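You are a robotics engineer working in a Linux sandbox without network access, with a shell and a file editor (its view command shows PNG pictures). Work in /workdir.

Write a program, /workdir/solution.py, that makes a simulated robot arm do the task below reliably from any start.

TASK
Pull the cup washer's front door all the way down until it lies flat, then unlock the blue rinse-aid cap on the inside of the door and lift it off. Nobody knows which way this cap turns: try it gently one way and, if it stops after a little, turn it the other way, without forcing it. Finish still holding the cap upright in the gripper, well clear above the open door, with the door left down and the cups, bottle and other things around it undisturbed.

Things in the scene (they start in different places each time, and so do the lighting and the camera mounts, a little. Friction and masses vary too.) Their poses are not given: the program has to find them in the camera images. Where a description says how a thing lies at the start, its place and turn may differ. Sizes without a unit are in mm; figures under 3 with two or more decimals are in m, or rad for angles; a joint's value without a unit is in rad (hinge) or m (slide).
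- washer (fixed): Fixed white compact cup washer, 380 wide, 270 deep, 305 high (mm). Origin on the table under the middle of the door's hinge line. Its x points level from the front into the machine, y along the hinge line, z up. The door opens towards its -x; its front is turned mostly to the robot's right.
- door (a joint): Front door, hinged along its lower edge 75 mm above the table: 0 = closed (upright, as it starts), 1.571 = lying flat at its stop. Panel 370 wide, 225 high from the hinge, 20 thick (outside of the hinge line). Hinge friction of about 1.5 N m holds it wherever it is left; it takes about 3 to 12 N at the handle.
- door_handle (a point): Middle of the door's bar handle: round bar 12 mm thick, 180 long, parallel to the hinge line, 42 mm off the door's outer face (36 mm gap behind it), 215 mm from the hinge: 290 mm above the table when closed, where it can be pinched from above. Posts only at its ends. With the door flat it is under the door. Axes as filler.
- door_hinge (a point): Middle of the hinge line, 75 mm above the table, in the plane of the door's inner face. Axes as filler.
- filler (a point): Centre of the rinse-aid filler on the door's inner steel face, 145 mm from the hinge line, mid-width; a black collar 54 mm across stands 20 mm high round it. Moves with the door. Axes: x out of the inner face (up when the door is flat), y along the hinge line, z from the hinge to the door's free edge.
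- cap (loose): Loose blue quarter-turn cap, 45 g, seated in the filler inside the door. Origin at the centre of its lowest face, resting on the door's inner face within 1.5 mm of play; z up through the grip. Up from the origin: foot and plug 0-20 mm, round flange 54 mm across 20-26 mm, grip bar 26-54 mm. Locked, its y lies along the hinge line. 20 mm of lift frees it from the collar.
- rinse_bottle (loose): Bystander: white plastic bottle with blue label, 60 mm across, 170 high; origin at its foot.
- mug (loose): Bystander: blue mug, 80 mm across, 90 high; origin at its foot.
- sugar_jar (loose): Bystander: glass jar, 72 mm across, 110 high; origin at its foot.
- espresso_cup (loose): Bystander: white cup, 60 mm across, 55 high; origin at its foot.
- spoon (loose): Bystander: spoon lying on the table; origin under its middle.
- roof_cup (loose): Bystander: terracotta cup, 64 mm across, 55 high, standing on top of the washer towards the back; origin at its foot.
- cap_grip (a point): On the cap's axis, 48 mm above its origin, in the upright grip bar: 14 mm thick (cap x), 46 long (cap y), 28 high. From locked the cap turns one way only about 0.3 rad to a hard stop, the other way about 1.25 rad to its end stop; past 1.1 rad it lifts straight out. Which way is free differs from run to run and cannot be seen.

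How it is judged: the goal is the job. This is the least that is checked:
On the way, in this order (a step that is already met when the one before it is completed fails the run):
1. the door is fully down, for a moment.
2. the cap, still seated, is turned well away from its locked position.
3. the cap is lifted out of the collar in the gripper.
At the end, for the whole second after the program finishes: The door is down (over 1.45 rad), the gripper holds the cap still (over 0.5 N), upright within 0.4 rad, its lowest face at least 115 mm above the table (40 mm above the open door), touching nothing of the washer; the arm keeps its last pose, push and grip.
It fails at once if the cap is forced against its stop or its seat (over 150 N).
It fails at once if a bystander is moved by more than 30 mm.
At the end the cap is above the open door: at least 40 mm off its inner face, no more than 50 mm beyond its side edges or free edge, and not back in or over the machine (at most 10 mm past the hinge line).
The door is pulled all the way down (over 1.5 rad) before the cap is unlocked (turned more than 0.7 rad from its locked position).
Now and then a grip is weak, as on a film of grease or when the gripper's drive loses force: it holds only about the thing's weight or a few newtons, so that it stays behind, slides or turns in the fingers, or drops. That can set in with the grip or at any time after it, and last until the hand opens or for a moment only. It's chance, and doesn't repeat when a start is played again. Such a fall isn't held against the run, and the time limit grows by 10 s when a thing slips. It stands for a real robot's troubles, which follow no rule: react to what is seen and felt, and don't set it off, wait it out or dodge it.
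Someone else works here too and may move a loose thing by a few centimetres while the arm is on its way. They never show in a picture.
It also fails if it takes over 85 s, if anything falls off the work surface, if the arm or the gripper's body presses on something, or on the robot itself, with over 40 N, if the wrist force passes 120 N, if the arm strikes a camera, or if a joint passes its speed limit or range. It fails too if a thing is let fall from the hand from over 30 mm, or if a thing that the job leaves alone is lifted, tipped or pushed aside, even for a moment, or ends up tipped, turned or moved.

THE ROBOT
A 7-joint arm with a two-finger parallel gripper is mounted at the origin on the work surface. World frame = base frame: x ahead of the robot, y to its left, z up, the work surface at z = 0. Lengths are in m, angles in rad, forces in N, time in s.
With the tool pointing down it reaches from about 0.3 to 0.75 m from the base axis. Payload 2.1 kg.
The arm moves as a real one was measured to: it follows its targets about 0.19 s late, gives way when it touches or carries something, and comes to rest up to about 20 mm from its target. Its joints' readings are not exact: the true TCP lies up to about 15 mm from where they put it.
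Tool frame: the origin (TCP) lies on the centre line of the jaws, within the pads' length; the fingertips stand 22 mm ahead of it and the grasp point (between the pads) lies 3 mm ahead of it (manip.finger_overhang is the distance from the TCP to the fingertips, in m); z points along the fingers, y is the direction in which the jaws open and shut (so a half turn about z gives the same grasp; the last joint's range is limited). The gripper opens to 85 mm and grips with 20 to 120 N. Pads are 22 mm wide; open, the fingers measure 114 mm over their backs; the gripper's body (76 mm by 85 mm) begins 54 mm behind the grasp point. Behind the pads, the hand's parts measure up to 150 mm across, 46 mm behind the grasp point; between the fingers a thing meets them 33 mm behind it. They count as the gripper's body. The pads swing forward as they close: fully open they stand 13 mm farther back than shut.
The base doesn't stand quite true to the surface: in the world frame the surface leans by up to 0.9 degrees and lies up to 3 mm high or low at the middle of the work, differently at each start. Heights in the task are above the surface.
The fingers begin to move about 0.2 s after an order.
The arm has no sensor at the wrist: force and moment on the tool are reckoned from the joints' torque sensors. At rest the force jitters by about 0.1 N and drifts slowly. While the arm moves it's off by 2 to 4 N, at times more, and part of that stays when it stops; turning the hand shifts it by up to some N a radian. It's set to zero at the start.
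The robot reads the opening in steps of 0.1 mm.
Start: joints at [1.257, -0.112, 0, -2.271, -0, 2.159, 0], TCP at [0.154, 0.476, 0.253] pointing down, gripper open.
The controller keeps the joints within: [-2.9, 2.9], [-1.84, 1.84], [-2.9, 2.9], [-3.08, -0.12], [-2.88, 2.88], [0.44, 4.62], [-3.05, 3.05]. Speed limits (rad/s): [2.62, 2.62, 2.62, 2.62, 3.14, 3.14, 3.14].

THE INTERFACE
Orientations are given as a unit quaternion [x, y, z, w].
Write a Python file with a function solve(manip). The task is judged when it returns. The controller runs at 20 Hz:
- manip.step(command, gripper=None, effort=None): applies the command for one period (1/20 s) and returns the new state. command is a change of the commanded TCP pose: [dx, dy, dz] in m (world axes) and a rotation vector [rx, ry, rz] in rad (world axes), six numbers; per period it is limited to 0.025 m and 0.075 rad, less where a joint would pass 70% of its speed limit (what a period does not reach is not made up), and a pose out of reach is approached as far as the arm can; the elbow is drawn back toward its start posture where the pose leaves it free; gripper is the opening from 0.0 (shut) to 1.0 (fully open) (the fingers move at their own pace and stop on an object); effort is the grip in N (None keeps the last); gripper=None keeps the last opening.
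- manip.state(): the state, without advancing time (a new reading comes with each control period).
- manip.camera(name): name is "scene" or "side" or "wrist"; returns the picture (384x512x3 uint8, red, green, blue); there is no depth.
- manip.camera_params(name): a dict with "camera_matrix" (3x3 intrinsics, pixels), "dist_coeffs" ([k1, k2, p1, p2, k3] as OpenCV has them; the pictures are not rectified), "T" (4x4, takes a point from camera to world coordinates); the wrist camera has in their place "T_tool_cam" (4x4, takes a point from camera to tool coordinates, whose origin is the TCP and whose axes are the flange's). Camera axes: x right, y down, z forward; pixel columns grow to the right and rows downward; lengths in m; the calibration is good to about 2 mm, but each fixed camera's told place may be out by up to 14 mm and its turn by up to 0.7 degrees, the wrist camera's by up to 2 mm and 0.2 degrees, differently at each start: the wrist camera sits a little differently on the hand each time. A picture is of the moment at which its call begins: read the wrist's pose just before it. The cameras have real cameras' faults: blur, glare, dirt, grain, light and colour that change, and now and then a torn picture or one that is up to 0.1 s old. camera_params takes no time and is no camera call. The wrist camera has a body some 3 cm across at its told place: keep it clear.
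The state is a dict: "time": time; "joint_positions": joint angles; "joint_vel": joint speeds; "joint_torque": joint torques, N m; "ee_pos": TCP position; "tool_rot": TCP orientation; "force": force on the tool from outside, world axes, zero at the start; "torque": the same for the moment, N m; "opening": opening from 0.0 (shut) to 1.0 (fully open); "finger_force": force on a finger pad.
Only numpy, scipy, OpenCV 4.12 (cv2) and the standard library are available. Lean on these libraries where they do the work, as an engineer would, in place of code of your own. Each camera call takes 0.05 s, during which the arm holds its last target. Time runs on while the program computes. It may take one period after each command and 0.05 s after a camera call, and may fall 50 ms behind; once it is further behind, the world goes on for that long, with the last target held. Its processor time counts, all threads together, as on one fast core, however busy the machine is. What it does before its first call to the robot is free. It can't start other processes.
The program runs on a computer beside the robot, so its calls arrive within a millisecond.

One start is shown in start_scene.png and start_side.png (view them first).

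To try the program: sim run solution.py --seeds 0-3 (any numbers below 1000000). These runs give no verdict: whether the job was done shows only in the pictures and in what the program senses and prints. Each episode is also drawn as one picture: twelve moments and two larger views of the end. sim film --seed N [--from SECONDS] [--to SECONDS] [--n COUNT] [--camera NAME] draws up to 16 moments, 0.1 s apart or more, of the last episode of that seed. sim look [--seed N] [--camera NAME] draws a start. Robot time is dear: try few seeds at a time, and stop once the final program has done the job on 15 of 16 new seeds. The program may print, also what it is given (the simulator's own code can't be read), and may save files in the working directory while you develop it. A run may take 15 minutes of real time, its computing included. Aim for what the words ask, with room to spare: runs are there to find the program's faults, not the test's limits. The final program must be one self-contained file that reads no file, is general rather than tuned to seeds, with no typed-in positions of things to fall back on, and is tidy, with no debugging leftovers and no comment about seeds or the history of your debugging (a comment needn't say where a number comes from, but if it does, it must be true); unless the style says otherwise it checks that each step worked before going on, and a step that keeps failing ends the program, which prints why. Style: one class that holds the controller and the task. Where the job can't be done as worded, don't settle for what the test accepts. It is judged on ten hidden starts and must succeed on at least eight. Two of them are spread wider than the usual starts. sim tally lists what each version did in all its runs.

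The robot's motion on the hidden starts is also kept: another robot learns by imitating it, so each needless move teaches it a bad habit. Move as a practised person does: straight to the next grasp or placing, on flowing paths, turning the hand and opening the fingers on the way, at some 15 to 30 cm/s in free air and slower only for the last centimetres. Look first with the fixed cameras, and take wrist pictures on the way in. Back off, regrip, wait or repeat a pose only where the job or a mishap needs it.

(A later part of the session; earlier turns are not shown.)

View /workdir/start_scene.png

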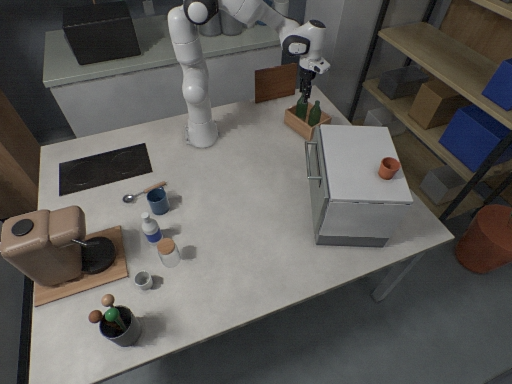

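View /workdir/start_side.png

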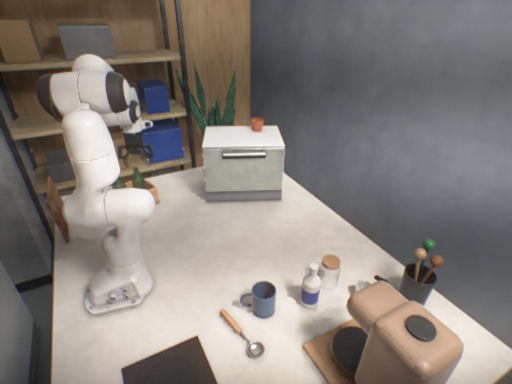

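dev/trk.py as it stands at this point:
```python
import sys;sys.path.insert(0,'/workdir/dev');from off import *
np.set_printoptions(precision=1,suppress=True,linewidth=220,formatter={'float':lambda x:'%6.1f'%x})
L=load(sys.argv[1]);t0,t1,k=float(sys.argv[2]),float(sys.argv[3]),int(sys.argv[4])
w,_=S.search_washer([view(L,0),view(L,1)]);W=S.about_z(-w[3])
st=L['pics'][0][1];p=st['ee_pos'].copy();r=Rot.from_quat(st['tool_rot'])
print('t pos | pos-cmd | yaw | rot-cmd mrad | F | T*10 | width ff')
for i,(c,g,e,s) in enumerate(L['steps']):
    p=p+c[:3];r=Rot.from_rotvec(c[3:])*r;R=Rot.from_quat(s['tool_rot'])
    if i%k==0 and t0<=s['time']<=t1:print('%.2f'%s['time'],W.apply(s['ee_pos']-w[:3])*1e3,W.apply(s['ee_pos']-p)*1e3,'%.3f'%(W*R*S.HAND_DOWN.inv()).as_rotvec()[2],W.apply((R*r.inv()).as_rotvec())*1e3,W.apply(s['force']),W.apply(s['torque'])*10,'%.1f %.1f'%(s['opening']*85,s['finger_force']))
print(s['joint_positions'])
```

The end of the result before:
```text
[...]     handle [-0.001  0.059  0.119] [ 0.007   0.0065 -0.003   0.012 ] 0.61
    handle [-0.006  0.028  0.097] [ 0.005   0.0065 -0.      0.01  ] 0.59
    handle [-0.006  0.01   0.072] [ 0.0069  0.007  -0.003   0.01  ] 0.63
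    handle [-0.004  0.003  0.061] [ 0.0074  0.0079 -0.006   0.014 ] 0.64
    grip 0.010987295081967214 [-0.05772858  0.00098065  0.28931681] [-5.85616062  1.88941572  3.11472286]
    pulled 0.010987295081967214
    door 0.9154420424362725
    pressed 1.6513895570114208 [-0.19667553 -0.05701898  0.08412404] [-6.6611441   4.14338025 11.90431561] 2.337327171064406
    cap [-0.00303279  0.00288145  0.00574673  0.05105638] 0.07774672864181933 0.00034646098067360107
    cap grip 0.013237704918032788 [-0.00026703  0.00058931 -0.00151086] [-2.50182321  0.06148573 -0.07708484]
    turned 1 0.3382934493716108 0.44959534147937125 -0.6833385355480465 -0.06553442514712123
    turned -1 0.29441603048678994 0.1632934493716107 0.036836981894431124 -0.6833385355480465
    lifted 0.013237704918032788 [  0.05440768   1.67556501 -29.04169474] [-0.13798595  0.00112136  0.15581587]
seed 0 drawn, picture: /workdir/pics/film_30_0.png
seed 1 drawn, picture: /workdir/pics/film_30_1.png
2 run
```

View /workdir/pics/film_30_0.png

```bash
cd /workdir; python3 dev/trk.py 0 2.4 17 2; python3 dev/trk.py 1 12 14 1
```

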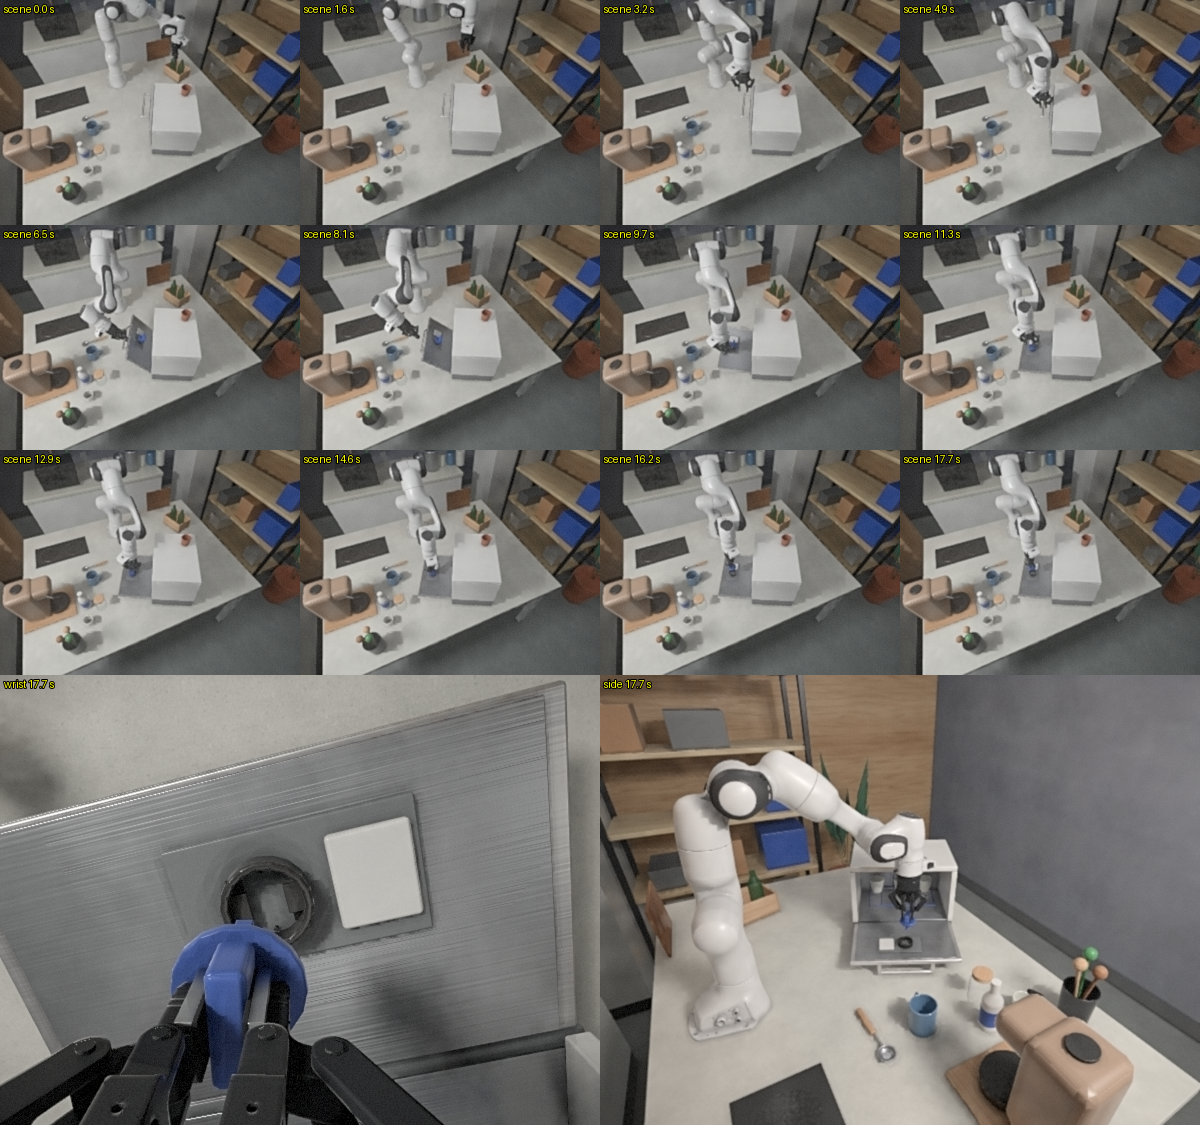

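```text
t pos | pos-cmd | yaw | rot-cmd mrad | F | T*10 | width ff
2.46 [ -44.3  195.0  431.5] [   4.4   60.1   -0.4] -0.029 [  11.3   -0.3  -13.4] [  -3.4   -4.3   -0.7] [  -7.7    5.5   -2.3] 34.9 0.0
2.56 [ -50.3  169.8  430.9] [   3.3   62.6    2.6] -0.033 [  10.0   -8.5  -19.4] [  -3.4   -4.9   -0.2] [  -8.9    5.5   -2.7] 34.9 0.0
2.66 [ -55.6  143.1  428.6] [   1.9   63.1    5.1] -0.031 [   8.6  -12.0  -18.2] [  -3.7   -4.4   -0.5] [  -7.8    6.2   -2.5] 34.9 0.0
2.76 [ -60.8  115.4  424.8] [  -1.6   60.6    7.3] -0.030 [   3.6   -7.1  -17.8] [  -3.5   -5.0   -0.7] [  -8.8    6.0   -2.7] 34.9 0.0
2.86 [ -65.5   88.0  419.6] [  -6.0   54.1    9.6] -0.028 [  -5.6    4.9  -17.7] [  -4.3   -4.3   -0.3] [  -7.5    7.0   -2.3] 34.9 0.0
2.96 [ -67.5   63.7  413.0] [  -8.5   46.2   13.1] -0.027 [  -9.3   13.4  -18.4] [  -3.3   -5.4    0.5] [  -9.4    4.9   -2.5] 34.9 0.0
3.11 [ -66.6   34.7  399.8] [  -7.6   36.8   12.8] -0.024 [  -5.0   16.1  -23.7] [  -2.8   -6.4   -1.1] [ -10.4    4.9   -2.7] 34.9 0.0
3.21 [ -65.2   20.8  389.9] [  -5.2   40.9   15.6] -0.019 [   0.2   21.3  -28.4] [  -3.9   -4.7   -0.9] [  -8.6    6.5   -2.6] 34.9 0.0
3.36 [ -64.0   -0.8  375.6] [  -3.2   30.4   15.0] -0.008 [   0.2   20.5  -24.2] [  -4.8   -4.2   -0.6] [  -7.2    7.6   -2.2] 34.9 0.0
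3.51 [ -64.9  -17.9  360.6] [  -4.7   17.0   11.5] 0.001 [   0.7   22.9  -23.9] [  -2.8   -3.8   -0.3] [  -6.4    4.0   -1.7] 34.9 0.0
3.61 [ -65.6  -24.9  350.9] [  -6.6    8.7   10.4] 0.006 [   2.8   28.2  -27.4] [  -4.2   -4.4   -2.3] [  -7.7    7.0   -2.2] 34.9 0.0
3.76 [ -63.6  -29.8  340.8] [  -5.2   -0.2    7.0] 0.015 [   3.8   34.6  -22.9] [  -3.4   -4.6   -1.8] [  -7.8    5.5   -2.1] 34.9 0.0
3.86 [ -61.1  -30.1  336.5] [  -2.0   -3.1   10.4] 0.020 [   2.1   37.7  -20.2] [  -4.3   -5.1   -0.1] [  -8.8    7.1   -2.5] 34.9 0.0
3.96 [ -59.2  -28.9  331.1] [   1.2   -3.2   12.9] 0.024 [   0.1   37.8  -17.2] [  -3.6   -4.2    0.3] [  -7.1    5.6   -2.1] 34.9 0.0
4.06 [ -58.9  -27.7  323.7] [   2.7   -2.8   11.8] 0.027 [   0.1   38.0  -15.1] [  -2.0   -3.5    0.0] [  -6.4    3.2   -1.7] 34.9 0.0
4.16 [ -60.0  -26.7  315.8] [   2.0   -2.6    8.3] 0.029 [   2.1   38.7  -14.4] [  -2.4   -4.5   -0.2] [  -8.0    3.1   -2.3] 34.9 0.0
4.26 [ -61.6  -26.0  308.8] [  -0.0   -2.6    4.4] 0.030 [   4.6   39.3  -14.6] [  -2.8   -6.3   -0.7] [ -10.8    4.4   -2.9] 34.9 0.0
4.36 [ -62.3  -25.6  303.8] [  -1.6   -2.8    2.0] 0.031 [   5.9   38.8  -14.9] [  -3.6   -4.8   -2.3] [  -8.5    6.5   -2.5] 34.9 0.0
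4.46 [ -62.0  -25.0  300.3] [  -1.6   -2.8    1.3] 0.032 [   5.6   37.4  -14.4] [  -3.6   -5.2   -1.3] [  -9.2    6.1   -2.6] 34.9 0.0
4.56 [ -61.1  -24.4  297.7] [  -0.5   -2.4    1.1] 0.033 [   4.5   36.0  -12.7] [  -3.4   -5.1   -0.7] [  -8.9    5.9   -2.7] 34.9 0.0
4.66 [ -60.5  -23.6  295.3] [   0.6   -1.8    0.0] 0.035 [   3.8   35.0  -10.4] [  -3.9   -4.4   -0.6] [  -7.8    6.6   -2.4] 34.9 0.0
4.76 [ -60.5  -23.1  293.1] [   1.1   -1.1   -2.5] 0.035 [   3.9   34.4   -9.2] [  -3.6   -4.7   -1.1] [  -8.4    6.1   -2.5] 34.9 0.0
4.86 [ -61.0  -23.0  291.9] [   0.6   -0.8   -4.5] 0.034 [   5.1   34.3   -9.7] [  -3.9   -4.4   -1.1] [  -8.2    6.4   -2.4] 29.1 0.0
4.96 [ -61.3  -23.3  291.8] [   0.3   -1.1   -5.0] 0.033 [   5.7   33.0  -11.1] [   2.3   -4.2   -6.5] [  -6.3  -10.4   -2.8] 14.3 3.2
5.06 [ -60.0  -23.2  291.8] [   1.5   -1.0   -5.0] 0.032 [   5.4   28.4  -11.9] [  -3.6   -4.5   -1.1] [  -8.0    6.6   -2.9] 11.0 43.1
5.16 [ -60.1  -23.2  291.8] [  13.7    1.5   -1.1] 0.032 [   3.9   76.5  -12.2] [  -3.6   -2.8    0.4] [  -4.6    7.7   -2.7] 11.0 43.2
5.26 [ -60.2  -23.3  291.7] [  22.2    1.7    2.1] 0.033 [   7.0   87.9  -11.0] [   0.7   -1.7    1.9] [  -1.0   -2.5   -3.3] 10.9 43.3
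5.36 [ -62.6  -23.3  290.9] [  30.0    2.1    5.6] 0.035 [   9.7   95.2   -9.0] [   1.9   -0.9    2.1] [   0.0   -1.6   -3.2] 10.9 43.3
5.46 [ -69.8  -23.3  288.3] [  34.2    2.4    8.7] 0.036 [  13.1  106.9   -7.3] [   0.8   -1.0    2.4] [   0.1    0.2   -3.5] 10.9 43.3
5.56 [ -79.9  -23.5  284.3] [  36.2    2.7   11.6] 0.037 [  17.1  116.3   -5.6] [   1.3   -0.5    2.2] [   1.0    0.3   -3.1] 10.9 43.2
5.66 [ -92.0  -23.6  278.7] [  36.6    2.9   14.2] 0.038 [  21.0  122.7   -3.6] [   0.8   -1.0    2.2] [   0.1    1.1   -3.1] 10.9 43.2
5.76 [-105.1  -23.7  271.6] [  35.9    3.2   16.6] 0.038 [  24.2  125.8   -1.5] [   1.7   -0.4    2.0] [   0.5   -0.6   -2.4] 10.9 43.1
5.86 [-118.4  -23.9  263.2] [  34.5    3.5   18.6] 0.039 [  26.1  126.0    0.5] [   2.0   -1.7    2.1] [  -2.2   -1.0   -3.5] 10.9 43.1
5.96 [-131.3  -23.9  253.6] [  32.7    3.8   20.3] 0.040 [  26.6  123.6    2.2] [   1.0   -3.9    0.4] [  -6.8    0.4   -5.5] 10.9 42.9
6.06 [-142.9  -24.0  243.6] [  31.3    4.2   22.2] 0.039 [  22.2  117.6    1.6] [   3.8   -5.1   -1.4] [ -10.2   -2.4   -6.8] 10.9 42.8
6.16 [-153.3  -24.1  233.4] [  29.8    4.4   23.9] 0.039 [  17.4  111.1    0.5] [   3.2   -3.3    0.1] [  -5.0   -1.8   -4.5] 10.9 42.9
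6.26 [-163.4  -24.1  221.9] [  27.3    4.6   24.1] 0.038 [  10.6  107.1   -2.6] [   2.2   -4.7   -0.3] [  -6.7   -0.7   -6.7] 10.9 42.9
6.36 [-172.2  -24.0  210.7] [  24.8    4.9   24.0] 0.036 [   6.0  100.6   -5.4] [   2.8   -5.6    1.4] [  -7.4   -4.1   -7.6] 10.9 43.0
6.46 [-179.4  -23.9  200.2] [  22.6    5.1   23.3] 0.036 [   4.9   91.0   -5.6] [   2.3   -4.6    2.0] [  -5.7   -4.3   -6.3] 10.9 43.0
6.56 [-185.6  -23.8  190.0] [  20.1    5.4   21.5] 0.036 [   5.1   79.1   -5.6] [   2.6   -5.8    1.0] [  -7.4   -3.9   -8.4] 10.9 42.9
6.66 [-190.8  -23.6  180.2] [  17.5    5.7   18.2] 0.035 [   4.1   65.2   -7.6] [   4.5   -7.1    1.6] [  -9.5   -6.8  -10.9] 10.9 42.9
6.76 [-194.8  -23.5  172.0] [  15.1    5.8   14.2] 0.034 [   3.8   48.9   -8.1] [   3.3   -5.9    1.4] [  -7.6   -5.4   -9.0] 10.9 43.0
6.86 [-197.5  -23.5  165.9] [  12.9    5.9    9.6] 0.035 [   4.9   30.1   -6.8] [   3.0   -5.5    1.1] [  -6.6   -4.8   -8.7] 10.9 43.0
6.96 [-199.2  -23.4  161.9] [  11.2    6.0    5.5] 0.036 [   6.7   15.6   -5.0] [   2.1   -5.2    2.3] [  -5.7   -5.7   -8.0] 10.9 43.0
7.06 [-199.9  -23.4  160.0] [  -0.0   -0.8   -4.4] 0.038 [   4.9   31.9   -9.4] [   1.3   -4.5    2.2] [  -4.3   -4.0   -6.7] 10.9 43.0
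7.16 [-201.3  -23.5  159.3] [  -1.4   -0.9   -5.0] 0.034 [   6.3   29.7  -12.3] [  -3.2   -3.5    0.5] [  -3.3   11.4   -5.8] 24.2 0.0
7.26 [-201.3  -23.5  159.4] [   2.3   -0.8   -9.1] 0.033 [   7.6   25.5  -14.1] [  -2.7   -4.0    0.0] [  -3.7   11.7   -6.6] 33.9 0.0
7.36 [-201.1  -23.5  159.5] [  12.9   -0.1  -19.0] 0.033 [   8.9   20.2  -15.1] [  -2.5   -4.3   -0.4] [  -3.8   12.0   -6.7] 34.0 0.0
7.46 [-204.0  -23.5  161.1] [  26.1    1.8  -33.8] 0.033 [   8.9   16.1  -16.5] [  -2.2   -5.0   -1.6] [  -4.5   13.6   -8.5] 34.0 0.0
7.56 [-213.3  -23.9  168.2] [  31.7    5.7  -45.6] 0.043 [   3.9   -4.7   -5.9] [  -0.8   -4.5   -1.0] [  -3.9   10.8   -7.4] 34.0 0.0
7.66 [-228.5  -27.1  182.2] [  23.5   10.3  -50.8] 0.048 [  -2.5  -57.4    2.6] [  -2.1   -5.0   -1.6] [  -4.5   12.4   -8.3] 34.0 0.0
7.76 [-245.2  -33.4  200.7] [   0.1   14.7  -49.3] 0.045 [  -5.9 -117.4   -0.6] [  -3.6   -4.9   -1.1] [  -4.5   12.6   -8.0] 34.0 0.0
7.86 [-254.4  -40.9  221.7] [ -24.3   17.8  -41.8] 0.042 [  -3.3 -168.0   -4.4] [  -5.7   -5.8    0.3] [  -6.0   12.4   -9.3] 34.0 0.0
7.96 [-250.0  -47.9  242.5] [ -36.2   22.3  -30.3] 0.046 [  12.5 -207.5    5.5] [  -6.8   -3.9   -0.0] [  -4.6   14.3   -5.8] 20.8 0.0
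8.06 [-235.4  -56.6  259.0] [ -38.4   23.8  -18.3] 0.051 [  22.5 -218.1   16.5] [  -3.9   -5.7    0.3] [  -7.1   11.1   -7.3] 5.8 0.0
8.16 [-214.6  -65.3  270.4] [ -34.4   22.9   -5.0] 0.054 [  23.1 -208.2   24.5] [  -3.6   -6.2   -0.1] [  -8.3   11.0   -6.7] 0.0 0.0
8.26 [-192.8  -70.7  276.6] [ -27.9   22.7    9.5] 0.055 [  18.5 -190.9   28.5] [  -3.0   -5.0    1.1] [  -7.2    9.2   -4.9] 0.0 0.0
8.36 [-173.8  -73.9  276.6] [ -20.7   23.4   20.3] 0.053 [  13.6 -167.5   28.3] [  -3.3   -5.2    1.0] [  -8.5    8.5   -4.7] 0.0 0.0
8.46 [-159.1  -76.6  269.7] [ -14.7   23.5   22.4] 0.049 [  12.2 -133.0   25.6] [  -2.2   -5.0    0.8] [  -8.8    6.4   -4.0] 0.0 0.0
8.56 [-148.3  -80.0  258.5] [  -9.3   22.0   16.4] 0.045 [  13.1  -84.5   22.4] [  -1.5   -3.7    0.5] [  -6.5    4.5   -2.4] 0.0 0.0
8.66 [-140.2  -83.8  246.9] [  -3.3   19.2    5.3] 0.041 [  15.7  -31.9   19.2] [  -3.0   -4.0   -0.7] [  -7.5    6.3   -2.4] 0.0 0.0
8.76 [-135.2  -87.5  238.5] [  10.8   15.8    6.1] 0.037 [  19.6   -9.1   15.4] [  -1.4   -5.2   -1.4] [  -9.2    4.2   -2.8] 0.0 0.0
8.86 [-135.8  -91.2  233.2] [  19.0   12.4   11.3] 0.034 [  18.2   -6.3   12.2] [  -2.2   -4.3   -0.3] [  -8.0    3.7   -2.5] 0.0 0.0
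8.96 [-141.6  -95.0  228.0] [  21.2    9.0   17.3] 0.024 [  16.3   -4.8    2.1] [  -3.8   -4.5    0.2] [  -7.6    6.8   -2.3] 0.0 0.0
9.06 [-147.6  -96.1  221.4] [  22.4    8.1   22.4] 0.014 [  17.5   -3.9   -7.2] [  -2.2   -1.4    1.4] [  -0.2    1.6   -2.4] -0.0 1.4
9.16 [-153.3  -96.3  213.0] [  23.2    8.1   26.2] 0.010 [  16.6   -3.7  -11.0] [   0.0   -2.2    2.5] [  -1.3   -3.4   -2.6] -0.0 1.9
9.26 [-159.6  -96.4  202.4] [  22.4    8.1   28.3] 0.009 [  15.5   -3.3  -12.3] [  -0.7   -2.2    3.7] [  -2.0   -3.2   -2.6] -0.0 1.7
9.36 [-165.8  -96.6  190.1] [  20.9    8.1   28.9] 0.009 [  14.7   -2.8  -12.6] [   1.5   -3.6    1.7] [  -4.6   -6.0   -3.1] -0.0 1.7
9.46 [-171.2  -96.8  176.9] [  19.1    8.1   29.0] 0.009 [  14.3   -2.2  -12.6] [  -0.9   -2.8    1.8] [  -3.1   -2.0   -2.8] -0.0 1.6
9.56 [-175.8  -96.9  163.4] [  17.4    8.1   29.0] 0.009 [  13.9   -1.7  -12.3] [  -0.7   -3.0    1.6] [  -3.4   -2.1   -2.8] -0.0 1.5
9.66 [-179.2  -97.0  150.0] [  15.8    8.0   28.4] 0.010 [  13.2   -1.5  -11.9] [  -1.9   -3.3    2.2] [  -3.9   -1.1   -2.8] -0.0 1.5
9.76 [-181.6  -97.1  136.9] [  14.1    7.9   25.0] 0.010 [  12.3   -1.4  -11.4] [  -1.4   -4.0    1.8] [  -5.8   -1.1   -3.1] -0.0 1.4
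9.86 [-183.6  -97.4  124.9] [  12.4    7.6   20.6] 0.010 [  11.6   -1.2  -11.5] [  -0.9   -3.6    2.7] [  -6.0   -2.4   -2.8] -0.0 1.3
9.96 [-185.1  -97.9  115.0] [  10.9    7.1   16.5] 0.010 [  11.3   -0.9  -11.9] [  -2.8   -4.4    3.2] [  -6.7    1.2   -3.0] -0.0 1.2
10.06 [-185.9  -98.3  107.4] [   9.9    6.8   13.2] 0.009 [  11.4   -0.6  -12.1] [  -1.2   -3.4    2.4] [  -4.8   -0.5   -2.3] -0.0 1.2
10.16 [-186.2  -99.0  105.1] [   9.5    6.0   14.9] 0.009 [   9.3   -1.1  -12.4] [  -1.9   -5.5    2.2] [  -9.6    3.3   -2.4] 0.0 0.0
10.26 [-186.6  -99.3  104.7] [   8.8    5.7   18.4] 0.009 [   8.2   -1.4  -12.7] [  -1.1   -0.3    9.0] [   4.1   -1.8   -2.6] 0.0 3.9
10.41 [-186.6  -99.3  104.6] [   2.3   12.9   -1.8] 0.009 [  10.6   -5.0   12.4] [  -1.1    0.3   12.9] [   5.5   -1.8   -2.6] 0.0 6.1
10.51 [-186.4  -99.9  105.2] [   2.0   12.6  -12.3] 0.009 [   8.8   -5.3   11.4] [  -3.1   -4.0   -0.4] [  -7.2    4.8   -2.5] 0.0 0.0
10.61 [-186.0 -103.2  107.8] [   2.0    7.3  -27.6] 0.008 [   0.2   -7.0    8.6] [  -3.5   -4.9   -0.2] [  -8.7    4.9   -2.8] 0.0 0.0
10.71 [-185.0 -106.9  113.9] [   1.7   -1.7  -45.0] 0.008 [  -7.2   -8.7    5.8] [  -3.4   -5.1   -0.9] [  -8.9    5.3   -2.8] 0.0 0.0
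10.81 [-184.5 -108.2  126.7] [  -1.8  -12.0  -54.5] 0.008 [  -3.6   -7.7    2.6] [  -3.4   -5.0   -1.1] [  -8.3    5.4   -2.5] 0.0 0.0
10.91 [-183.5 -106.7  147.1] [  -9.5  -25.8  -46.8] 0.009 [  -0.3   -7.2    0.6] [  -3.2   -6.0   -1.8] [  -9.2    5.5   -2.6] 13.2 0.0
11.01 [-178.6 -101.4  170.5] [ -14.8  -37.8  -22.7] 0.011 [  -2.3   -9.9   -0.6] [  -4.1   -6.3   -1.0] [  -9.8    7.2   -2.9] 28.2 0.0
11.11 [-168.4  -90.4  187.6] [ -12.0  -42.2    1.1] 0.014 [  -8.8  -15.8   -1.2] [  -5.2   -5.2    0.3] [  -8.6    9.1   -2.8] 43.0 0.0
11.21 [-156.8  -73.2  192.1] [  -4.5  -36.3   12.6] 0.019 [  -7.9  -18.3    0.6] [  -3.2   -4.9    0.4] [  -8.8    5.9   -2.8] 45.0 0.0
11.31 [-148.6  -53.7  186.6] [   1.5  -22.1   13.8] 0.024 [  13.5   -9.5    3.8] [  -2.8   -3.8   -0.6] [  -7.5    5.6   -2.5] 45.0 0.0
11.41 [-144.4  -40.1  177.5] [   4.6   -9.7   10.6] 0.027 [  30.4   -0.2    5.4] [  -2.5   -3.9   -0.9] [  -7.5    4.6   -2.4] 45.0 0.0
11.51 [-143.5  -33.4  168.4] [   4.1   -3.5    6.6] 0.028 [  33.0    3.0    4.7] [  -2.6   -4.3   -1.5] [  -8.1    4.8   -2.4] 45.0 0.0
11.61 [-144.5  -30.4  161.5] [   0.9   -1.5    4.5] 0.028 [  28.5    1.9    2.3] [  -2.8   -4.1   -0.3] [  -7.8    4.1   -2.3] 45.0 0.0
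11.71 [-145.1  -28.5  157.1] [  -2.2   -0.3    5.5] 0.028 [  23.2    0.1    0.1] [  -2.9   -5.3   -0.3] [  -9.7    4.4   -2.8] 45.0 0.0
11.81 [-145.0  -27.0  154.1] [  -4.1    0.9    8.7] 0.030 [  18.8   -1.4   -0.1] [  -3.0   -5.6   -0.5] [  -9.8    4.8   -2.9] 45.0 0.0
11.91 [-143.8  -25.5  151.1] [  -4.1    2.8   12.0] 0.032 [  15.4   -2.7    1.9] [  -2.8   -6.1   -0.4] [ -10.8    4.3   -3.2] 45.0 0.0
12.01 [-142.0  -24.5  146.8] [  -2.7    4.6   13.3] 0.033 [  13.5   -3.6    3.8] [  -3.5   -5.9   -1.1] [ -10.3    5.8   -3.0] 45.0 0.0
12.11 [-140.6  -24.1  141.2] [  -1.1    5.9   11.5] 0.034 [  13.7   -3.9    4.7] [  -2.8   -5.4    0.1] [  -9.4    4.5   -2.8] 45.0 0.0
12.21 [-140.2  -24.3  135.4] [  -0.5    6.4    5.1] 0.034 [  15.5   -3.6    4.8] [  -3.1   -4.9   -1.1] [  -9.0    5.0   -2.6] 45.0 0.0
12.31 [-140.1  -24.3  131.0] [  -0.5    6.9   -1.4] 0.034 [  18.3   -2.9    4.9] [  -2.8   -3.8   -0.8] [  -6.8    4.3   -2.0] 45.0 0.0
12.41 [-139.2  -25.6  131.1] [   0.3    6.4   -3.6] 0.035 [  16.2   -3.8    5.5] [  -3.0   -3.3   -0.0] [  -6.2    4.9   -2.0] 31.8 0.1
12.51 [-138.8  -26.4  131.8] [   0.7    5.6   -2.9] 0.035 [  14.4   -4.3    5.8] [  -3.6   -4.4    0.3] [  -7.6    7.1   -2.4] 16.8 0.4
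12.61 [-138.6  -26.6  132.2] [   0.9    5.3   -2.6] 0.035 [  13.7   -4.6    6.1] [  -3.1   -4.1   -1.1] [  -6.6    5.3   -2.3] 13.2 39.8
12.71 [-138.7  -26.7  132.2] [   0.8    5.3   -2.6] 0.035 [  13.6   -5.3  -64.0] [  -2.7   -3.9   -0.8] [  -6.2    4.9   -2.4] 13.2 39.8
12.81 [-139.0  -26.8  132.1] [   0.5    5.1   -2.6] 0.052 [  12.5   -3.6 -117.1] [  -1.9   -3.9   -1.1] [  -6.0    4.4   -2.5] 13.2 39.8
12.91 [-139.3  -26.9  132.2] [   0.3    5.0   -2.6] 0.098 [  11.7   -2.5 -137.7] [  -4.2   -3.5   -0.6] [  -4.4    7.9   -2.6] 13.2 39.8
13.01 [-139.3  -26.9  132.1] [   0.2    5.1   -2.6] 0.156 [  11.6   -2.0 -130.7] [  -3.8   -4.3   -0.1] [  -5.2    7.5   -2.8] 13.2 39.8
13.11 [-139.3  -26.9  132.1] [   0.2    5.1   -2.6] 0.213 [  11.7   -1.8 -112.9] [  -3.4   -3.4   -0.1] [  -3.8    7.3   -2.5] 13.2 39.8
13.21 [-139.3  -26.8  132.1] [   0.3    5.1   -2.6] 0.260 [  11.8   -1.6  -95.5] [  -3.7   -3.5   -0.5] [  -4.3    7.6   -2.4] 13.2 39.8
13.31 [-138.9  -26.7  132.1] [   0.6    5.2   -2.6] 0.300 [  11.8   -1.6  -86.3] [  -4.4   -3.5   -1.1] [  -4.9    9.0   -2.1] 13.2 39.8
13.41 [-139.0  -26.7  132.1] [   0.5    5.2   -2.6] 0.334 [  11.6   -1.2  -82.4] [  -4.3   -2.5   -0.6] [  -3.6    7.9   -1.2] 13.2 39.8
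13.51 [-139.1  -26.7  132.1] [   0.5    5.2   -2.6] 0.365 [  11.6   -1.2  -80.6] [  -3.5   -2.2   -0.5] [  -3.3    6.8   -1.0] 13.2 39.8
13.61 [-139.1  -26.7  132.1] [   0.5    5.2   -2.6] 0.396 [  11.7   -1.3  -82.6] [  -3.5   -2.6   -0.5] [  -3.6    7.6   -1.4] 13.2 39.8
13.71 [-139.1  -26.8  132.1] [   0.4    5.2   -2.6] 0.427 [  11.7   -1.7 -100.0] [  -4.1   -2.9   -1.1] [  -3.6    9.0   -1.8] 13.2 39.8
13.81 [-139.1  -26.8  132.1] [   0.4    5.2   -2.6] 0.467 [  11.7   -2.3 -134.6] [  -3.4   -2.5   -0.6] [  -3.0    7.6   -1.9] 13.2 39.8
13.91 [-139.2  -26.8  132.1] [   0.3    5.1   -2.6] 0.522 [  11.8   -2.9 -169.0] [  -2.8   -1.5    0.1] [  -0.9    6.7   -1.3] 13.2 39.8
14.01 [-139.4  -26.9  132.1] [   0.2    5.1   -2.6] 0.596 [  12.0   -3.6 -185.4] [  -2.3   -1.8   -0.8] [  -2.1    6.1   -1.3] 13.2 39.8
14.11 [-139.7  -27.0  132.1] [  -0.1    4.9   -2.6] 0.679 [  12.2   -4.3 -192.6] [  -2.3   -1.9   -0.6] [  -2.7    6.1   -1.1] 13.2 39.8
14.21 [-140.1  -27.2  132.2] [  -0.5    4.8   -2.6] 0.765 [  12.4   -4.9 -195.7] [  -2.2   -2.2   -0.8] [  -3.1    5.9   -1.1] 13.2 39.8
14.31 [-140.2  -27.3  132.2] [  -0.7    4.7   -2.6] 0.854 [  12.8   -5.7 -197.1] [  -2.1   -1.7   -0.8] [  -2.1    5.6   -0.6] 13.2 39.8
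14.41 [-140.1  -27.2  132.2] [  -0.6    4.7   -2.5] 0.944 [  13.3   -6.5 -197.4] [  -2.1   -2.7   -0.5] [  -4.4    5.5   -1.0] 13.2 39.8
14.51 [-140.1  -27.2  132.3] [  -0.5    4.7   -2.5] 1.033 [  13.4   -6.8 -184.3] [  -2.6   -1.6   -0.3] [  -2.0    7.7   -0.7] 13.2 39.8
14.61 [-140.4  -27.4  132.3] [  -0.8    4.6   -2.5] 1.118 [  13.6   -6.9 -149.2] [  -2.2   -1.9   -1.2] [  -3.1    6.1   -0.6] 13.2 39.8
14.71 [-140.4  -27.3  132.3] [  -0.8    4.6   -2.4] 1.185 [  13.9   -7.0 -114.0] [  -1.3   -0.7   -1.9] [  -1.1    5.0   -0.3] 13.2 39.8
14.81 [-140.3  -27.3  132.3] [  -0.7    4.6   -2.4] 1.235 [  14.0   -7.0  -94.3] [  -1.1   -1.2   -0.9] [  -1.5    4.5   -0.5] 13.2 39.8
14.91 [-140.3  -27.3  132.3] [  -0.8    4.6   -2.4] 1.273 [  14.0   -6.9  -85.8] [  -1.5   -1.9   -1.4] [  -4.1    5.3   -0.5] 13.2 39.8
15.01 [-140.4  -27.4  132.3] [  -0.9    4.6   -2.4] 1.307 [  14.0   -6.9  -82.3] [  -1.0   -1.6   -1.2] [  -4.6    4.1   -0.6] 13.2 39.8
15.11 [-140.5  -27.5  132.3] [  -1.0    4.5   -2.4] 1.337 [  13.8   -6.9  -82.3] [  -0.6   -2.5   -1.3] [  -6.3    2.2   -2.3] 13.2 39.8
15.21 [-140.5  -27.5  132.3] [  -1.0    4.5   -2.4] 1.360 [  13.8   -7.1  -89.4] [  -1.0   -2.5   -1.1] [  -6.6    2.3   -5.5] 13.2 41.0
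15.31 [-140.5  -27.5  132.4] [  -1.0    4.4   -2.4] 1.380 [  13.6   -7.2  -99.1] [  -0.7   -3.0   -1.6] [  -7.8    2.0   -8.3] 13.2 44.3
15.41 [-140.5  -27.5  132.4] [  -1.0    4.4   -7.5] 1.397 [  13.6   -5.9   21.4] [  -0.7   -2.7   -2.5] [  -7.3    1.7   -9.7] 13.2 47.8
15.51 [-140.5  -27.6  132.5] [  -0.9    4.3  -19.0] 1.381 [  13.4   -6.2    5.5] [  -1.1   -1.8   -4.8] [  -5.2    2.5   -6.4] 13.2 41.9
15.61 [-140.4  -27.8  132.7] [  -0.9    4.1  -33.3] 1.370 [  13.4   -6.3   -5.0] [  -1.1   -2.0   -9.6] [  -6.0    2.8   -5.7] 13.2 40.3
15.71 [-140.4  -28.0  134.3] [  -0.9    3.9  -46.1] 1.367 [  16.3   -4.9   -8.0] [   0.4   -2.4  -10.2] [  -6.4    0.4   -6.1] 13.2 40.0
15.81 [-140.4  -28.8  141.9] [  -0.9    3.2  -51.4] 1.367 [  20.8   -1.8   -8.4] [  -2.3   -0.3   -4.3] [  -0.4    7.5    0.1] 13.2 39.7
15.91 [-140.3  -30.7  159.4] [  -0.8    1.2  -43.3] 1.367 [  18.6   -0.1   -8.7] [   0.8    0.9   -2.0] [   0.9   -0.7   -0.2] 13.2 39.7
16.01 [-139.2  -33.9  180.3] [   0.4   -2.0  -28.0] 1.367 [   5.7   -2.6   -8.3] [   0.9   -0.5    0.4] [  -0.7   -1.1   -0.4] 13.2 39.7
16.11 [-138.8  -34.7  196.4] [   0.7   -2.8  -13.3] 1.367 [  -3.0   -3.8   -7.8] [   0.2   -0.4    0.1] [  -0.8   -0.1   -0.2] 13.2 39.7
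16.21 [-139.0  -33.9  204.8] [   0.5   -2.0   -4.9] 1.368 [  -6.7   -4.0   -7.2] [  -0.0   -0.6   -0.5] [  -1.7    0.3   -0.2] 13.2 39.8
16.31 [-138.9  -33.2  206.8] [   0.6   -1.2   -2.9] 1.369 [  -6.7   -3.5   -6.5] [  -0.2   -0.5   -0.0] [  -0.6    0.2   -0.1] 13.2 39.8
[  -0.2    0.1    0.1   -2.2   -0.0    2.3   -1.0]
t pos | pos-cmd | yaw | rot-cmd mrad | F | T*10 | width ff
12.01 [-135.8   -3.0  129.4] [  -1.1    8.0   -3.5] 0.012 [  15.8    2.7   13.8] [  -0.4    2.2   -0.6] [   0.4   -0.2   -0.8] 45.0 0.0
12.06 [-135.7   -3.0  128.6] [  -1.1    8.5   -5.6] 0.012 [  16.9    3.0   14.0] [  -0.7    2.6    1.6] [   0.5    0.8   -0.9] 39.2 1.1
12.11 [-135.8   -3.9  129.5] [  -1.2    8.1   -5.6] 0.012 [  15.1    3.4   13.8] [  -0.2    2.9    0.2] [   0.8   -1.2   -1.0] 31.8 0.0
12.16 [-135.7   -4.9  130.3] [  -1.1    7.1   -4.8] 0.012 [  13.1    3.6   14.0] [  -0.2    2.2   -0.2] [   0.7   -0.3   -0.9] 24.4 0.0
12.21 [-135.8   -5.5  130.9] [  -1.2    6.5   -4.3] 0.012 [  11.9    3.8   13.8] [   0.3    2.3   -0.2] [   0.5   -0.6   -0.6] 16.8 0.1
12.26 [-135.2   -5.9  131.2] [  -0.6    6.1   -4.0] 0.011 [  11.1    2.9   13.7] [   0.6    2.3   -0.2] [   0.0   -1.3   -0.8] 13.2 40.9
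12.31 [-134.9   -6.0  131.2] [  -0.3    6.0   -3.9] 0.012 [  10.9    3.0   13.9] [   0.3    2.5   -0.1] [   0.1   -0.0   -0.7] 13.2 40.9
12.36 [-134.8   -6.0  131.2] [  -0.2    6.0   -3.9] 0.012 [  10.9    2.6  -21.1] [  -0.1    2.5   -0.2] [   0.2    0.2   -0.9] 13.2 40.9
12.41 [-134.8   -6.0  131.2] [  -0.2    6.0   -4.0] 0.012 [  10.9    2.3  -56.1] [  -0.1    2.9   -0.2] [   0.3   -0.1   -0.8] 13.2 40.9
12.46 [-134.8   -6.0  131.2] [  -0.2    6.0   -4.0] 0.014 [  10.9    1.9  -88.5] [  -0.3    2.8    0.2] [   0.1    0.3   -0.7] 13.2 40.9
12.51 [-134.6   -6.0  131.2] [   0.0    6.0   -4.0] 0.027 [  10.9    1.7 -110.8] [   0.2    2.7    0.6] [  -0.4    0.2   -0.4] 13.2 40.9
12.56 [-134.3   -6.0  131.2] [   0.3    6.0   -4.0] 0.047 [  10.9    1.4 -125.6] [  -0.0    2.5    0.4] [  -0.2    0.2   -0.4] 13.2 40.9
12.61 [-133.9   -6.0  131.2] [   0.7    6.0   -3.9] 0.073 [  10.8    1.1 -131.7] [   1.1    2.8    0.8] [  -0.4   -0.1    0.4] 13.2 40.9
12.66 [-133.3   -6.1  131.2] [   1.3    5.9   -4.0] 0.101 [  10.9    0.9 -130.5] [   1.1    4.0    0.8] [   1.6    1.1    0.6] 13.2 40.9
12.71 [-133.0   -6.1  131.2] [   1.6    5.9   -4.0] 0.131 [  10.9    0.8 -124.8] [  -0.3    4.3    0.6] [   4.8    4.5    0.5] 13.2 40.9
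12.76 [-133.2   -6.1  131.2] [   1.4    5.9   -4.0] 0.159 [  10.8    0.7 -116.9] [   0.3    5.0    0.7] [   3.3    2.3    0.4] 13.2 41.0
12.81 [-133.4   -6.1  131.2] [   1.2    5.9   -3.9] 0.186 [  10.8    0.5 -107.8] [   0.5    4.1   -0.5] [   3.2    1.5    0.6] 13.2 40.9
12.86 [-133.5   -6.1  131.3] [   1.2    5.9   -3.9] 0.211 [  10.7    0.1  -98.4] [   0.1    3.2   -0.3] [   2.2    2.5    0.5] 13.2 41.0
12.91 [-133.7   -6.1  131.3] [   0.9    5.9   -3.9] 0.233 [  10.7   -0.2  -91.6] [  -1.1    1.6   -1.2] [  -0.5    5.1    0.0] 13.2 40.8
12.96 [-134.2   -6.1  131.3] [   0.4    5.9   -3.9] 0.253 [  10.6   -0.4  -87.0] [  -0.5    1.4   -0.6] [  -0.6    3.5    0.5] 13.2 40.9
13.01 [-134.6   -6.2  131.4] [   0.0    5.8   -3.8] 0.271 [  10.3   -0.7  -83.9] [  -2.3    1.4   -0.3] [  -1.5    5.1   -0.8] 13.2 40.9
13.06 [-134.9   -6.2  131.5] [  -0.3    5.8   -3.7] 0.287 [  10.1   -0.9  -82.2] [  -1.1    1.5   -0.3] [  -0.9    3.2   -0.5] 13.2 40.9
13.11 [-135.0   -6.3  131.6] [  -0.4    5.7   -3.6] 0.302 [   9.9   -1.2  -82.1] [  -1.1    1.9    0.2] [   0.3    4.5   -2.0] 13.2 41.0
13.16 [-135.0   -6.4  131.7] [  -0.4    5.6   -3.5] 0.315 [   9.7   -1.5  -84.1] [  -1.5    2.8    0.5] [   1.2    3.7   -3.8] 13.2 41.2
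13.21 [-135.0   -6.5  131.8] [  -0.4    5.5   -3.4] 0.327 [   9.4   -1.8  -87.6] [  -1.2    2.8    1.1] [   0.5    3.8   -5.0] 13.2 41.4
13.26 [-135.0   -6.6  131.8] [  -0.4    5.4   -3.4] 0.338 [   9.4   -2.1  -91.6] [  -0.5    2.6    1.3] [   2.0    3.2   -5.9] 13.2 42.2
13.31 [-135.1   -6.6  131.9] [  -0.5    5.4   -3.3] 0.348 [   9.2   -2.4  -99.0] [  -0.5    2.6    1.4] [   2.2    3.2   -6.8] 13.2 43.1
13.36 [-135.1   -6.7  131.9] [  -0.4    5.3   -3.3] 0.359 [   8.9   -1.8  -16.1] [  -0.9    1.6    0.8] [  -0.2    3.2   -8.3] 13.2 44.3
13.41 [-135.1   -6.7  132.0] [  -0.5    5.3   -3.2] 0.367 [   8.7   -1.2   63.4] [  -0.3    2.1    1.2] [   0.7    0.4   -9.0] 13.2 45.6
13.46 [-135.1   -6.7  132.0] [  -0.5    5.3   -3.2] 0.361 [   8.5   -0.5  129.2] [   0.4    1.6    1.4] [   0.3    0.7   -7.3] 13.2 43.6
13.51 [-135.2   -6.7  132.0] [  -0.6    5.3   -3.2] 0.337 [   8.5   -0.4  141.0] [   0.3    1.7    0.0] [  -0.4    1.7   -3.0] 13.2 40.8
13.56 [-135.1   -6.7  132.0] [  -0.5    5.3   -3.2] 0.304 [   8.5   -0.3  143.4] [   0.3    2.5   -0.3] [   4.0    0.3    0.4] 13.2 40.9
13.61 [-135.1   -6.7  132.0] [  -0.5    5.3   -5.0] 0.272 [   8.8   -1.4   39.1] [   0.4    3.9   -0.6] [   7.3    0.1    0.6] 13.2 40.9
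13.66 [-134.9   -6.7  132.0] [  -0.3    5.3   -8.4] 0.244 [   8.9   -2.2  -47.9] [   0.1    4.9   -0.1] [   9.9    0.6    0.5] 13.2 40.9
13.71 [-134.7   -6.7  131.9] [  -0.1    5.3  -13.4] 0.241 [   9.1   -2.3  -51.3] [  -0.3    4.8   -0.1] [   9.8    2.8    0.7] 13.2 41.0
13.76 [-134.8   -6.7  131.9] [  -0.2    5.3  -20.0] 0.250 [   9.0   -2.2  -42.5] [  -0.8    4.0   -1.0] [   8.1    5.1    0.8] 13.2 40.9
13.81 [-134.7   -6.7  132.2] [  -0.1    5.3  -27.0] 0.259 [   9.0   -2.1  -33.4] [  -0.3    3.1   -2.4] [   7.0    2.9    0.7] 13.2 40.8
13.86 [-134.8   -6.7  133.2] [  -0.2    5.2  -33.2] 0.265 [   9.3   -2.0  -27.3] [   0.7    2.4   -6.3] [   4.3    2.3    0.9] 13.2 40.4
13.91 [-134.8   -6.8  133.6] [  -0.2    5.2  -40.0] 0.268 [  10.0   -1.9  -23.8] [   0.1   -1.3  -16.0] [  -5.8    4.1    0.3] 13.2 40.4
13.96 [-134.8   -6.8  133.8] [  -0.2    5.2  -47.0] 0.270 [  10.5   -2.0  -22.0] [   0.2   -2.3  -20.5] [ -10.1    5.2    0.1] 13.2 39.7
[  -0.0    0.3    0.0   -2.1   -0.0    2.3   -0.4]
```

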